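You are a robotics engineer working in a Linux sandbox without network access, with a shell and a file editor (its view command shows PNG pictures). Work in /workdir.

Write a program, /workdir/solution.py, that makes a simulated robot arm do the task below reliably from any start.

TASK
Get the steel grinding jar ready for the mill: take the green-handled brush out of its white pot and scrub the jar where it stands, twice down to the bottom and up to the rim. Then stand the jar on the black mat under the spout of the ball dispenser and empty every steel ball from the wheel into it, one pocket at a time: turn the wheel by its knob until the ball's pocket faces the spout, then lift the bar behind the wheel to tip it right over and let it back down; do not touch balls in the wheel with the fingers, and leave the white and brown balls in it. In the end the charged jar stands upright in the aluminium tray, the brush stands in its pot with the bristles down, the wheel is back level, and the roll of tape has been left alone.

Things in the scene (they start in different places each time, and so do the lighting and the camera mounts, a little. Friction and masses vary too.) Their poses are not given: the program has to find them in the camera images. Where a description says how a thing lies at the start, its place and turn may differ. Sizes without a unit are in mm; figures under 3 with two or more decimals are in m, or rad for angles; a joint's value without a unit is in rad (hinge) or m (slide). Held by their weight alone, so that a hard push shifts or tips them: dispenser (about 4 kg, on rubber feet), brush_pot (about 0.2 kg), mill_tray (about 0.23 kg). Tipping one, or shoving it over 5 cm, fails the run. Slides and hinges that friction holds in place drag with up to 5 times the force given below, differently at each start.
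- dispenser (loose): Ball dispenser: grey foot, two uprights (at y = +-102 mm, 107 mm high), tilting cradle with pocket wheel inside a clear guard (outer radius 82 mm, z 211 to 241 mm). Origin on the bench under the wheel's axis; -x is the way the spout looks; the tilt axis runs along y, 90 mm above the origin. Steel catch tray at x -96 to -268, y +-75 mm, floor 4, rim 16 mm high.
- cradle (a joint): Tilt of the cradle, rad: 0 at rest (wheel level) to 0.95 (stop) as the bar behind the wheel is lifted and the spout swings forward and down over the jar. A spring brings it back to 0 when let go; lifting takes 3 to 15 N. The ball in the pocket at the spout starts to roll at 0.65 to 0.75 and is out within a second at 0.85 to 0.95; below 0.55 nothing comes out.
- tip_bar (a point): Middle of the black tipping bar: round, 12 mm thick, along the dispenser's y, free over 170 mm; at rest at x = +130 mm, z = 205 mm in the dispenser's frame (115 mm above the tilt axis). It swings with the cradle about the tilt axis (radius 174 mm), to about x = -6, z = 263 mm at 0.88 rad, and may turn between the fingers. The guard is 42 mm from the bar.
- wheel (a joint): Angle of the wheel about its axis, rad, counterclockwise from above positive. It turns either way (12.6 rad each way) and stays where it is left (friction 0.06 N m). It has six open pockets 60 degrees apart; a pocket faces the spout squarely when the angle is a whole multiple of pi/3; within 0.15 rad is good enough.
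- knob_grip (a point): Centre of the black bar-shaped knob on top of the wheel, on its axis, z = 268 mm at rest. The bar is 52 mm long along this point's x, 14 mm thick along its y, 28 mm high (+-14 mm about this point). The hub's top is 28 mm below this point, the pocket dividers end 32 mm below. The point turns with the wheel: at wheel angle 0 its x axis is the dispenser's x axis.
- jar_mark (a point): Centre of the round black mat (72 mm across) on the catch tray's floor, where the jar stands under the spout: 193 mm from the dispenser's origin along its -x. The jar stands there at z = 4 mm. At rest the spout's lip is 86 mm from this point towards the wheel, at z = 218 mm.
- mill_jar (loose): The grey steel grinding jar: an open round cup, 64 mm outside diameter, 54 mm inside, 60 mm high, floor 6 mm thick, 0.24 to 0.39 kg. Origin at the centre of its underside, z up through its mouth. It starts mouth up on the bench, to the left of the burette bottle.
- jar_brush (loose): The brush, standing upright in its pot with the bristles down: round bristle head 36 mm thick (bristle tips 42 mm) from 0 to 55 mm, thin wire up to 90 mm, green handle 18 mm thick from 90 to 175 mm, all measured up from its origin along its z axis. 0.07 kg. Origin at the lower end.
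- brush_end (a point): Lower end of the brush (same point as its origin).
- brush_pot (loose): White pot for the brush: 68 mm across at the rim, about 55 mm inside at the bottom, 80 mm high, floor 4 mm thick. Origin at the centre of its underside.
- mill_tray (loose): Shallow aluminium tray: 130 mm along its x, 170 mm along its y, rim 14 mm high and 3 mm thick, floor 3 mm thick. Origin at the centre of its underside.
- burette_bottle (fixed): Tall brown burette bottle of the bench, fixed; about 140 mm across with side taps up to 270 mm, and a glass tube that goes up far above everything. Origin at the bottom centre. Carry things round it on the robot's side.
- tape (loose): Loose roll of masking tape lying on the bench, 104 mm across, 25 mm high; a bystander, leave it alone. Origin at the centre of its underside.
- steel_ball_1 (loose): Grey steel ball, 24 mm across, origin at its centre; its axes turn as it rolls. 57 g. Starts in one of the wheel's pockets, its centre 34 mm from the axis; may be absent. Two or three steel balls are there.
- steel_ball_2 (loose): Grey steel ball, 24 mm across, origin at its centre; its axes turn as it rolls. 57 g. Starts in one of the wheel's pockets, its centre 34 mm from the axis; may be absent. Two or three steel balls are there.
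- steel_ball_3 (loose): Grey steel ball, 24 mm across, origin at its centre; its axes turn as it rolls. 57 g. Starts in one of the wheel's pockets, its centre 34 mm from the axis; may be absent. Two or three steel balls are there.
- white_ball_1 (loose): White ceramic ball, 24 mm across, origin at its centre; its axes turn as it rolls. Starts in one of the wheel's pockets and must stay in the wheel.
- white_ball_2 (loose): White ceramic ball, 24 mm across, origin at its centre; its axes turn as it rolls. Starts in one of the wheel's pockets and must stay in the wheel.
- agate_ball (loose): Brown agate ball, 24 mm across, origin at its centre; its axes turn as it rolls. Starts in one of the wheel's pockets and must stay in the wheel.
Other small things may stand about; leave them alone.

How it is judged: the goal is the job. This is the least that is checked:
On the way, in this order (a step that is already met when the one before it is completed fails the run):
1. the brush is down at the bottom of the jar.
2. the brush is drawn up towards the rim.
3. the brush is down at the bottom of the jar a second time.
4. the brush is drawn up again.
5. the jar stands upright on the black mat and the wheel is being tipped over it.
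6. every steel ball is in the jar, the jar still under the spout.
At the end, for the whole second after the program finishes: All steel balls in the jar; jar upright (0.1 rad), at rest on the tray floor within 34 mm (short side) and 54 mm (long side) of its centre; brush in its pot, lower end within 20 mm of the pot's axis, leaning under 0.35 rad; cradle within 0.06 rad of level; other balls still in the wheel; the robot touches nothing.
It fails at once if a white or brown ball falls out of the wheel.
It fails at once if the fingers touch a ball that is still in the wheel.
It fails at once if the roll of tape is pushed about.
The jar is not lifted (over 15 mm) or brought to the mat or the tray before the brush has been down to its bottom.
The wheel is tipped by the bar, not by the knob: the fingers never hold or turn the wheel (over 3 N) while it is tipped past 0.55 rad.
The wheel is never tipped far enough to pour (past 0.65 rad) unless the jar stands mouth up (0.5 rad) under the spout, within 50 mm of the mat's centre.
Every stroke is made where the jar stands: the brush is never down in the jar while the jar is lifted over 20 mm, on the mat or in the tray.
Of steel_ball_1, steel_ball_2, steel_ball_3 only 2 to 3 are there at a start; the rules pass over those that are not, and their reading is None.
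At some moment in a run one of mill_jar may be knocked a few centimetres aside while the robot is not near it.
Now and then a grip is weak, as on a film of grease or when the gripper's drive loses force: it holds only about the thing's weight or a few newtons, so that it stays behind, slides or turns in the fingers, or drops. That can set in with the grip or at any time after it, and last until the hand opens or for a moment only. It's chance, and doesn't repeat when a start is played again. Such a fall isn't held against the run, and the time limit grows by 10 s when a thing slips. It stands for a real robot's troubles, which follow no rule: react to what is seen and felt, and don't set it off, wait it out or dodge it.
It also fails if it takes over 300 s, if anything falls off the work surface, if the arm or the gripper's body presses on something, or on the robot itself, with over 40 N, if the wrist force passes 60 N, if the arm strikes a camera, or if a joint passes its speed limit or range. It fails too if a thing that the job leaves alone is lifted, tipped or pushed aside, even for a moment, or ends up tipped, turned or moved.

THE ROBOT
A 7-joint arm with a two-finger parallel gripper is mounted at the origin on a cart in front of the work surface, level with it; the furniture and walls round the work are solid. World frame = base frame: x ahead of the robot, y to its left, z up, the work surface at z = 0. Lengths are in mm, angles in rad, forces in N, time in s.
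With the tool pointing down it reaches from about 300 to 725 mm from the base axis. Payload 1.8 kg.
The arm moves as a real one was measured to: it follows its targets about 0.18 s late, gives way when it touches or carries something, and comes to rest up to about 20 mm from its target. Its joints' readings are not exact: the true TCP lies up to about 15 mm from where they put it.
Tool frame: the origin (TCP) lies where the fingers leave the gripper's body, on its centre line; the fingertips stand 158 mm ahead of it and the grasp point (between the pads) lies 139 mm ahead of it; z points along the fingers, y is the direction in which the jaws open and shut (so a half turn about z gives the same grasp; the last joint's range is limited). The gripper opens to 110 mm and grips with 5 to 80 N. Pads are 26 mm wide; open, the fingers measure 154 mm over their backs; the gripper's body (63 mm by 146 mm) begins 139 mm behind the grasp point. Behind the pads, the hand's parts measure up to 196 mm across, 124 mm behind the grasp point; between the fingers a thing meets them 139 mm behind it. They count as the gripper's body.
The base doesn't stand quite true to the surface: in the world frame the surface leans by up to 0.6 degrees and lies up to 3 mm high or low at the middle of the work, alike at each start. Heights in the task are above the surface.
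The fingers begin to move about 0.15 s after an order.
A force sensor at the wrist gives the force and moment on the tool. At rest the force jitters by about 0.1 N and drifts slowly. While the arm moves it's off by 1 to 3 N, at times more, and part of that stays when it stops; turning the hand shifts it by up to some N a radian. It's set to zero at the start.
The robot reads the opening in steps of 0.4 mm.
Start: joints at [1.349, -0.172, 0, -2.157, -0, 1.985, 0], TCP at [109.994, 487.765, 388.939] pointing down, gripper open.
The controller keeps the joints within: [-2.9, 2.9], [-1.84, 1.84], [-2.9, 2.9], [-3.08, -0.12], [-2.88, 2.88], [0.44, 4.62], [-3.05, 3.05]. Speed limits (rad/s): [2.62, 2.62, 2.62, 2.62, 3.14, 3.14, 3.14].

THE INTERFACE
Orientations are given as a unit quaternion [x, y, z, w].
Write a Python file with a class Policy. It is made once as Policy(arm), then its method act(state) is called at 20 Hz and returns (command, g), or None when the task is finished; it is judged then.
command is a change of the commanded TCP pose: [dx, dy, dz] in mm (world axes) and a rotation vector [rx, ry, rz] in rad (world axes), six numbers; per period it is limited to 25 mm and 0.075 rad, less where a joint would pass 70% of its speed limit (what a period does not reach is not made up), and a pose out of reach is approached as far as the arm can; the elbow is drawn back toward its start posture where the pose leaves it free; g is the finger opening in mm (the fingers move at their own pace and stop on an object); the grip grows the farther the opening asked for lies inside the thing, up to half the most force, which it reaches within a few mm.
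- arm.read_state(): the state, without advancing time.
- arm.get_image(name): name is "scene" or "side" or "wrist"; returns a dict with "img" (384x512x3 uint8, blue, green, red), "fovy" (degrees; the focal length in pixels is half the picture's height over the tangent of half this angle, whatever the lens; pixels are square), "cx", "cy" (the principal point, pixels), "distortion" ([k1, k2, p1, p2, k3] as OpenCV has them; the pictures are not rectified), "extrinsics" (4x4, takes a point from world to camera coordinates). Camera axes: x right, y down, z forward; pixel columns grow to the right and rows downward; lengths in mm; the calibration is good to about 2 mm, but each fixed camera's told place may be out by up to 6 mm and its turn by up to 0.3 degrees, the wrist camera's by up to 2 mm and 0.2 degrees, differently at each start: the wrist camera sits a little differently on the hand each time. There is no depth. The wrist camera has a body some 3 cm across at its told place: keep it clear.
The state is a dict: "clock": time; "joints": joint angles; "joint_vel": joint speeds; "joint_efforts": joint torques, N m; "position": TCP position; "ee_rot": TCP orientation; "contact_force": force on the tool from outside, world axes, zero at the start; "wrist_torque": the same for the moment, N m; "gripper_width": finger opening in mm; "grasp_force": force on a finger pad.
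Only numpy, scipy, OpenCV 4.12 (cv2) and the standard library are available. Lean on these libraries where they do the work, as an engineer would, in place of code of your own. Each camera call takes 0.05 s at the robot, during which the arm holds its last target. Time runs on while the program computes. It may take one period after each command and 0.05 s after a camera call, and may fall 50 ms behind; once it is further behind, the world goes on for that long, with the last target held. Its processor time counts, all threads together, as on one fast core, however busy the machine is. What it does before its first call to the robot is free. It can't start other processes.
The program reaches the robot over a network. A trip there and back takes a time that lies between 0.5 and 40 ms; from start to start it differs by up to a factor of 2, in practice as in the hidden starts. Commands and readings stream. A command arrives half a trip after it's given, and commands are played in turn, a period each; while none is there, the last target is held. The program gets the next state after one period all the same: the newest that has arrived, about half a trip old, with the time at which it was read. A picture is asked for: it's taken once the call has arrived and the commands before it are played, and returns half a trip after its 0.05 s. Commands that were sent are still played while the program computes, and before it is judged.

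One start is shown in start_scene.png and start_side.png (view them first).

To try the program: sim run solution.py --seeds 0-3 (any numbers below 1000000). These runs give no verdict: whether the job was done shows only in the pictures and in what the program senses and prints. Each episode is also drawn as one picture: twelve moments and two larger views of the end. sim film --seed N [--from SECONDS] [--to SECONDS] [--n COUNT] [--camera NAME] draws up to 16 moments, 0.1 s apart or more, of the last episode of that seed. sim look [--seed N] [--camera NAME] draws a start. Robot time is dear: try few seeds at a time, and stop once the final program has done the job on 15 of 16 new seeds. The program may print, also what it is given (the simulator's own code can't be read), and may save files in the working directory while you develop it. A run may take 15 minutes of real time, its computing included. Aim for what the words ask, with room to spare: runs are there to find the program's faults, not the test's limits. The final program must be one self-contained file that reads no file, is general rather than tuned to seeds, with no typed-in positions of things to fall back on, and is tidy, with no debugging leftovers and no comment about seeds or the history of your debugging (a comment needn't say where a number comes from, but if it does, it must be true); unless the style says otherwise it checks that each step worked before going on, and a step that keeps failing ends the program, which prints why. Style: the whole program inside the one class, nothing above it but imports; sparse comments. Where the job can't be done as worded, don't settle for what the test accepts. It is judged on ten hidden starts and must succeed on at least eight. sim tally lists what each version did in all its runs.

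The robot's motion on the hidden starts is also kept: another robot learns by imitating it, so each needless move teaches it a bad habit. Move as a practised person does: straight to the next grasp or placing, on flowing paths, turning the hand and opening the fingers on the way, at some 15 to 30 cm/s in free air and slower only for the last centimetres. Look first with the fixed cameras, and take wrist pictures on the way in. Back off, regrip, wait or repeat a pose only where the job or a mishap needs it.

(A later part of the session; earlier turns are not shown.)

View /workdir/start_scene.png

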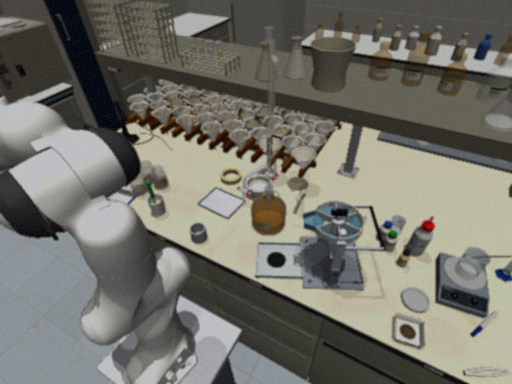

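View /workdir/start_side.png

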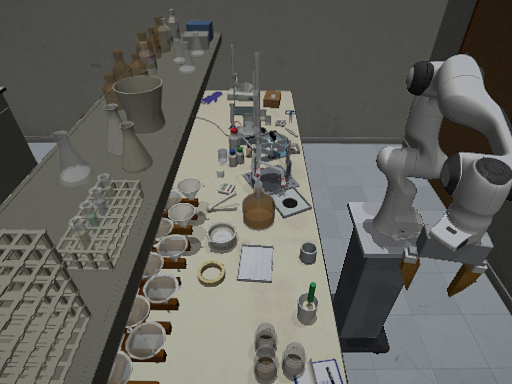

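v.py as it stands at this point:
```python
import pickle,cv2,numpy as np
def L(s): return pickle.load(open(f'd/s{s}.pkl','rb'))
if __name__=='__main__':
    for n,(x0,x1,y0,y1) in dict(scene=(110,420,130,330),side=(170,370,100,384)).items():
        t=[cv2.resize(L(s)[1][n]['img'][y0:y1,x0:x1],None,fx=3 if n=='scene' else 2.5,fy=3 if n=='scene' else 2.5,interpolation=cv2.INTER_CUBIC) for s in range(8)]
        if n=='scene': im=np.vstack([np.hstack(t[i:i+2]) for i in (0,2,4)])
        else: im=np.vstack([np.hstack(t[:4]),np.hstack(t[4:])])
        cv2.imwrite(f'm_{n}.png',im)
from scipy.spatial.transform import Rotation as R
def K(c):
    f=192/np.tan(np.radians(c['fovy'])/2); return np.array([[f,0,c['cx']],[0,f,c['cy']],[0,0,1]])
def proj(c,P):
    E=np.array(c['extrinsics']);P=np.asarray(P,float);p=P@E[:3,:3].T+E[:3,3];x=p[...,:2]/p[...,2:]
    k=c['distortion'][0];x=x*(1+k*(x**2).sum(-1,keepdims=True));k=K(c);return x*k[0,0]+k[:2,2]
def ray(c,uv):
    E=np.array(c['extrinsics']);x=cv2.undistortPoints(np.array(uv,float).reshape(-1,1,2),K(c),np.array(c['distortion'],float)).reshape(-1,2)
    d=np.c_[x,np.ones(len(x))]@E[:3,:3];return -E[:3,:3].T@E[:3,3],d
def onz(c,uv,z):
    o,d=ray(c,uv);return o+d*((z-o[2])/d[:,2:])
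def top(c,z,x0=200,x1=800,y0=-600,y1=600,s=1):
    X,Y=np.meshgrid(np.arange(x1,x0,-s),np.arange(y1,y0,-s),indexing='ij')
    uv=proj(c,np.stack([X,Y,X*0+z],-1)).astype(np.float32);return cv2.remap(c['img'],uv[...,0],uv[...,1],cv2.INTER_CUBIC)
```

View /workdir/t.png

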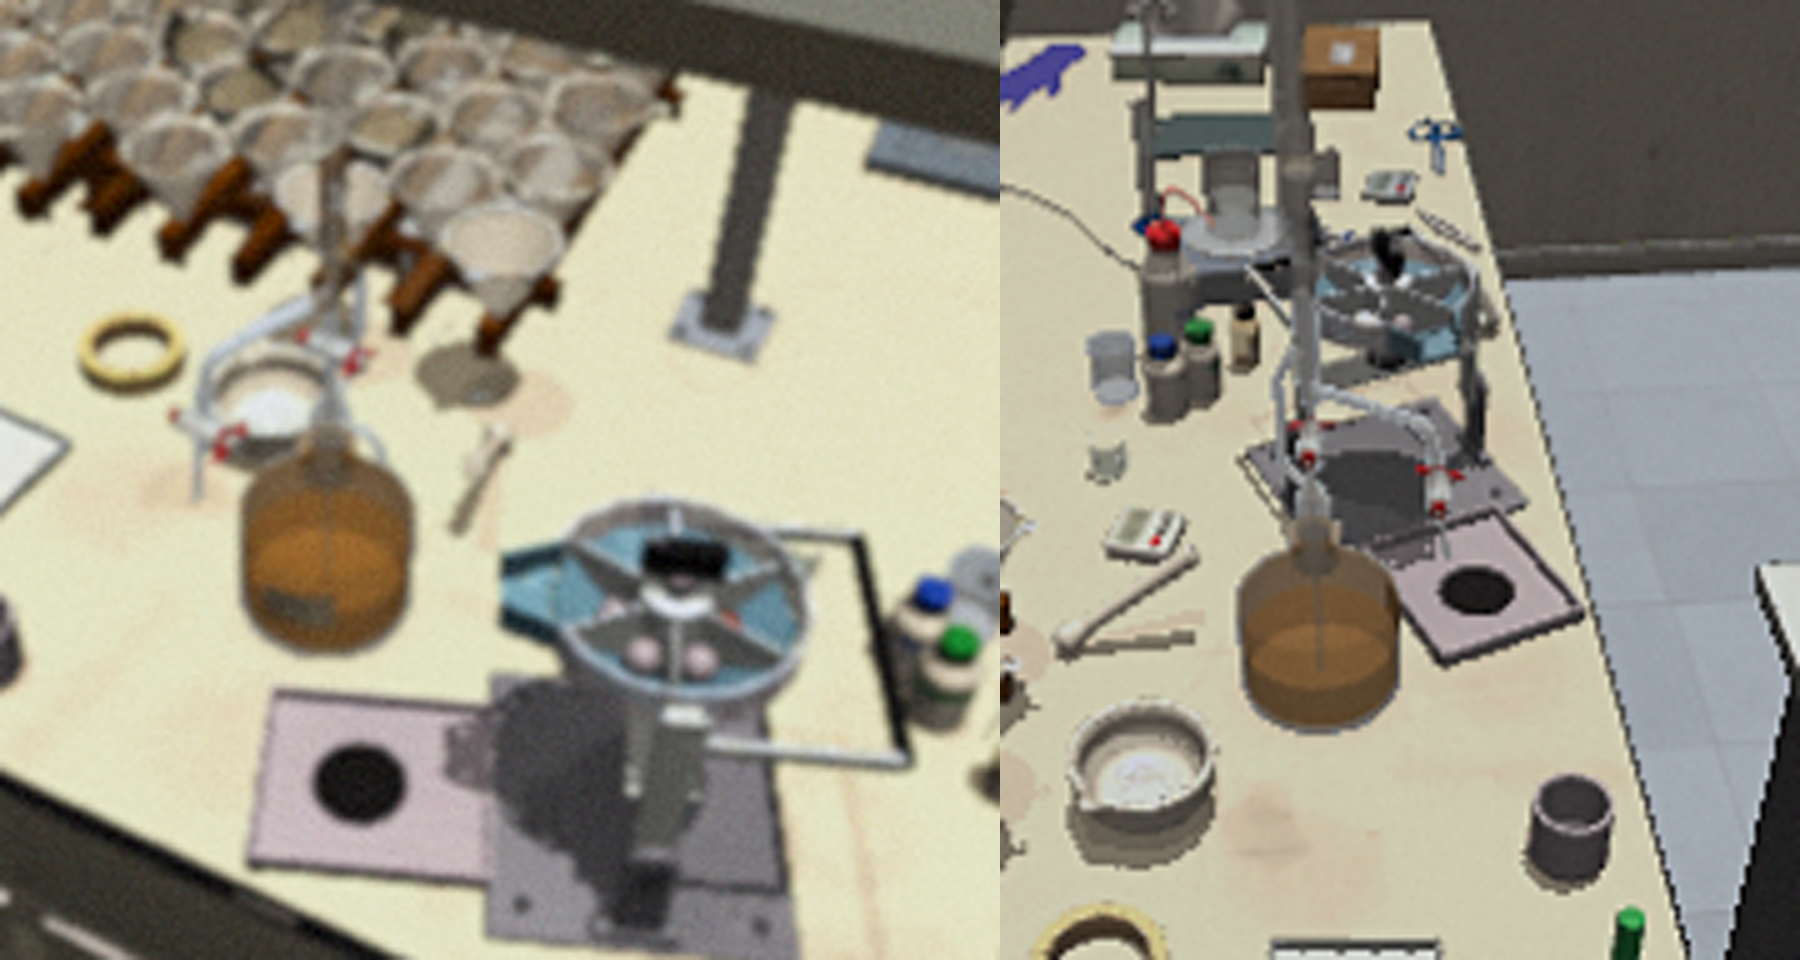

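```bash
cd /workdir; cat >> v.py <<'E'
def tri(obs):
    A=np.zeros((3,3));b=np.zeros(3);rs=[]
    for c,uv in obs:
        o,d=ray(c,uv);d=d[0]/np.linalg.norm(d[0]);M=np.eye(3)-np.outer(d,d);A+=M;b+=M@o;rs.append((M,o))
    p=np.linalg.solve(A,b);return p,[np.linalg.norm(M@(p-o)) for M,o in rs]
E
python3 - <<'E'
from v import *
np.set_printoptions(precision=1,suppress=True)
st,im=L(5)
def t(n,a,b): print(n,tri([(im['scene'],(a[0]/5+199.6,a[1]/5+109.6)),(im['side'],((b[0]-1000)/5+189.6,b[1]/5+79.6))]))
t('tap red +y',(177,413),(1438,508)); t('tap handle',(230,440),(1438,472)); t('tip',(197,497),(1447,558)); t('elbow',(210,362),(1430,428)); t('neck',(330,430),(1315,520))
t('mat',(360,783),(1476,590)); t('knob',(685,555),(1387,252))
E
```

```text
tap red +y (array([489.9,  40.7, 249.2]), [np.float64(0.5324161002134075), np.float64(0.532416100213257)])
tap handle (array([484.4,  -4.9, 248.3]), [np.float64(0.010836617787117314), np.float64(0.010836617787122065)])
tip (array([479.1,  23.2, 183.9]), [np.float64(0.9813378697114291), np.float64(0.981337869711517)])
elbow (array([494. ,  12.8, 303.9]), [np.float64(0.16955084492105793), np.float64(0.16955084492112665)])
neck (array([581.9, -30.6, 185.8]), [np.float64(1.12881313962229), np.float64(1.1288131396220555)])
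mat (array([ 426.9, -134.4,    6.7]), [np.float64(0.2785081403004805), np.float64(0.27850814030044135)])
knob (array([ 499.3, -312.7,  271. ]), [np.float64(1.2984312038399803), np.float64(1.2984312038401404)])
```

```bash
cd /workdir; cat > probe1.py <<'E'
import numpy as np, cv2, pickle, time, os
from scipy.spatial.transform import Rotation as R
def down(yaw): return R.from_euler('z',yaw)*R.from_euler('x',np.pi)
class Policy:
    def __init__(s, arm):
        s.arm=arm; s.st=arm.read_state(); s.log=[]; s.ims=[]
        s.p=np.array([109.994,487.765,388.939]); s.yaw=1.349; s.g=110
        s.gen=s.run()
    def act(s,state):
        s.st=state
        s.log.append((state,s.p.copy(),s.yaw,s.g))
        c=next(s.gen,None)
        if c is None:
            tag=str(int(time.time()*1000)%100000000)+'_'+str(os.getpid()); print('TAG',tag)
            pickle.dump((s.log,s.ims),open(f'd/p_{tag}.pkl','wb'))
        return c
    def snap(s,tag,names=('wrist',)):
        for n in names: s.ims.append((tag,n,s.st,s.arm.get_image(n),s.arm.read_state()))
    def go(s,p,yaw,v=220,shots=(),wait=12):
        p0,y0=s.p.copy(),s.yaw; p=np.array(p,float)+[0,0,139]
        n=int(max(np.linalg.norm(p-p0)/v,abs(yaw-y0)/0.75,.5)*20)+1
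        for i in range(1,n+1):
            t=i/n; u=t*t*(3-2*t); q=p0+(p-p0)*u; y=y0+(yaw-y0)*u
            c=np.r_[q-s.p,0,0,y-s.yaw]; s.p=q; s.yaw=y
            yield c,s.g
            if i in [int(n*f) for f in shots]: s.snap('moving')
        for i in range(wait): yield np.zeros(6),s.g
    def run(s):
        A=('wrist','scene','side')
        s.snap('start',A)
        yield from s.go((400,430,270),1.6,shots=(.5,.75)); s.snap('brush',A)
        yield from s.go((400,430,220),1.6); s.snap('brush2')
        yield from s.go((400,210,230),1.9,shots=(.5,)); s.snap('jar',A)
        yield from s.go((400,210,130),1.9); s.snap('jar2')
        yield from s.go((580,300,150),1.5); s.snap('tray',A)
        yield from s.go((350,120,150),1.7,wait=0)
        yield from s.go((345,-60,150),1.9); s.snap('mat0',A)
        yield from s.go((390,-135,150),2.0); s.snap('mat',A)
        yield from s.go((370,-135,340),1.6); s.snap('up',A)
        yield from s.go((480,-320,400),0.4,shots=(.5,.75)); s.snap('wheel',A)
        yield from s.go((480,-320,330),0.4); s.snap('wheel2',A)
        yield from s.go((480,-320,330),-1.1); s.snap('wheel3',A)
        yield from s.go((480,-320,330),-2.6); s.snap('wheel4',A)
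        yield from s.go((520,-430,300),-2.6); s.snap('bar',A)
        s.g=20
        for i in range(25): yield np.zeros(6),s.g
        s.snap('closed')
        for k in range(20): yield np.array([.3,0,0,0,0,0]),s.g; s.p[0]+=.3
        for k in range(20): yield np.array([0,0,.3,0,0,0]),s.g; s.p[2]+=.3
        for k in range(20): yield np.array([0,0,-.3,0,0,0]),s.g; s.p[2]-=.3
E
cat > r.sh <<'E'
#!/bin/bash
# r.sh prog seeds prefix
sim run $1 --seeds $2 > last.log 2>&1
python3 - $3 <<'P'
import re,os,sys
t=open('last.log').read()
for blk in re.split(r'(?m)^(?=seed \d+:)',t):
    m=re.match(r'seed (\d+):',blk); g=re.search(r'TAG (\S+)',blk)
    if m and g: os.rename(f'd/p_{g[1]}.pkl',f'd/{sys.argv[1]}{m[1]}.pkl')
P
cat last.log
E
chmod +x r.sh; time ./r.sh probe1.py 1,20 a
```

```text
seed 1: ran (30.56 s)
  peaks (forces smoothed over 0.04 s; joint_speed as a share of its limit): {'wrist_N': 2.26, 'joint_speed': 0.45}
  printed:
    TAG 22362218_1266
seed 20: ran (30.55 s)
  peaks (forces smoothed over 0.04 s; joint_speed as a share of its limit): {'wrist_N': 18.25, 'joint_speed': 0.45}
  printed:
    TAG 22360437_1269
seed 1 drawn, picture: /workdir/pics/film_30_1.png
seed 20 drawn, picture: /workdir/pics/film_30_20.png
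2 run

real	0m51.428s
user	0m0.050s
sys	0m0.015s
```

```bash
cd /workdir; cat > plot.py <<'E'
import numpy as np,cv2
def plot(series,fn,W=1800,H=220):
    o=[]
    for name,t,Y in series:
        Y=np.asarray(Y,float).reshape(len(t),-1);t=np.asarray(t);im=np.full((H,W,3),255,np.uint8);lo,hi=Y.min(),Y.max()+1e-6
        X=((t-t[0])/(t[-1]-t[0])*(W-60)+55).astype(int)
        stp=max(1,int((t[-1]-t[0])/30))
        for s in range(int(t[0])+1,int(t[-1])+1,stp):
            x=int((s-t[0])/(t[-1]-t[0])*(W-60)+55);cv2.line(im,(x,0),(x,H),(225,)*3);cv2.putText(im,str(s),(x,H-2),0,.4,(0,0,0))
        for v in list(np.linspace(lo,hi,5))+[0]:
            y=int(H-12-(v-lo)/(hi-lo)*(H-24));cv2.line(im,(55,y),(W,y),(200,)*3 if v else (120,)*3);cv2.putText(im,'%.3g'%v,(0,y+4),0,.4,(0,0,0))
        for k in range(Y.shape[1]):
            cv2.polylines(im,[np.c_[X,(H-12-(Y[:,k]-lo)/(hi-lo)*(H-24)).astype(int)]],False,[(0,0,255),(0,160,0),(255,0,0),(0,150,200),(200,0,200),(200,200,0),(0,0,0)][k],1,cv2.LINE_AA)
        cv2.putText(im,name,(60,12),0,.5,(0,0,0));o.append(im)
    cv2.imwrite(fn,np.vstack(o))
E
python3 - <<'E'
from v import *;from plot import plot
for s in (1,20):
    log,ims=pickle.load(open(f'd/a{s}.pkl','rb'))
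    w=[x for x in ims if x[1]=='wrist'];o=[]
    for x in w:
        i=x[3]['img'].copy();cv2.putText(i,x[0],(5,20),0,.7,(0,0,255),2);o.append(i)
    while len(o)%4:o.append(o[0]*0)
    cv2.imwrite(f'w{s}.png',np.vstack([np.hstack(o[i:i+4]) for i in range(0,len(o),4)]))
    t=np.array([l[0]['clock'] for l in log]);P=np.array([l[0]['position'] for l in log]);C=np.array([l[1] for l in log])
    Cd=np.stack([np.interp(t-.18,t,C[:,k]) for k in range(3)],1)
    yw=np.interp(t-.18,t,[l[2] for l in log])
    re=[(R.from_quat(l[0]['ee_rot'])*(R.from_euler('z',y)*R.from_euler('x',np.pi)).inv()).as_rotvec() for l,y in zip(log,yw)]
    plot([('pos',t,P),('err',t,P-Cd),('rot',t,re),('F',t,[l[0]['contact_force'] for l in log]),('q',t,[l[0]['joints'] for l in log]),('g',t,[l[0]['gripper_width'] for l in log])],f'pl{s}.png')
E
```

View /workdir/w1.png

View /workdir/w20.png

View /workdir/pl1.png

View /workdir/pl20.png

View /workdir/pics/film_30_20.png

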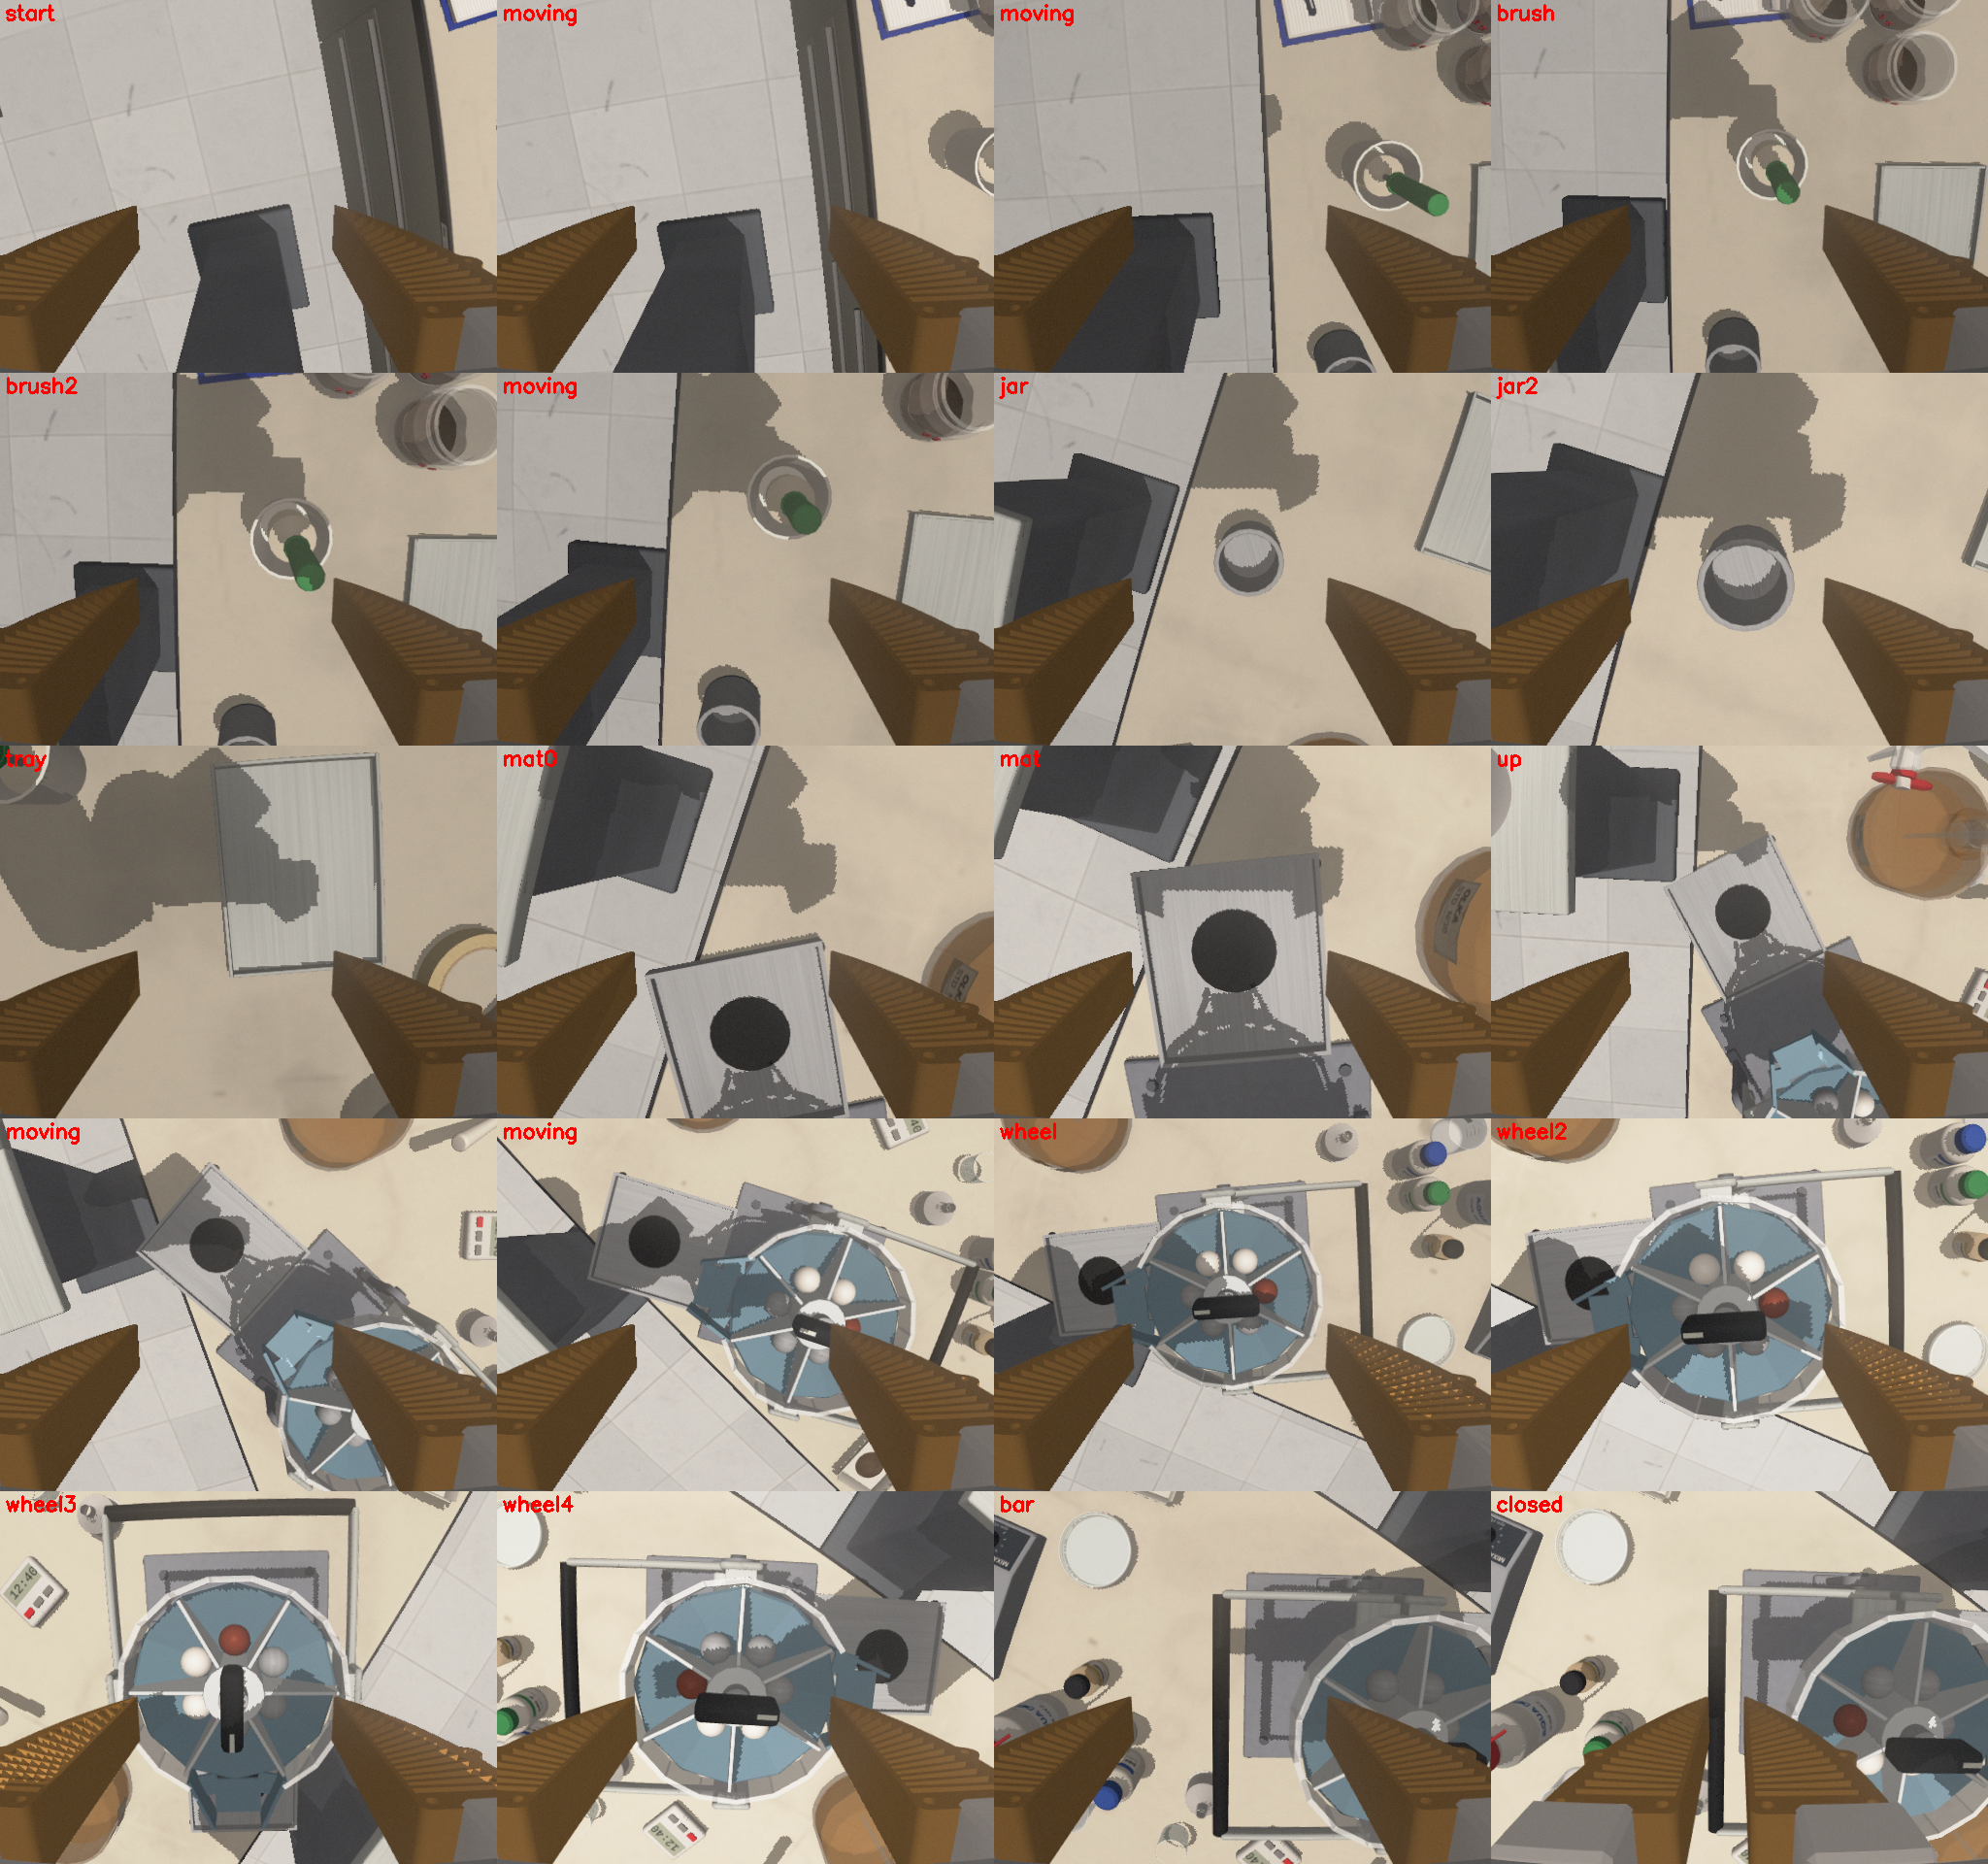

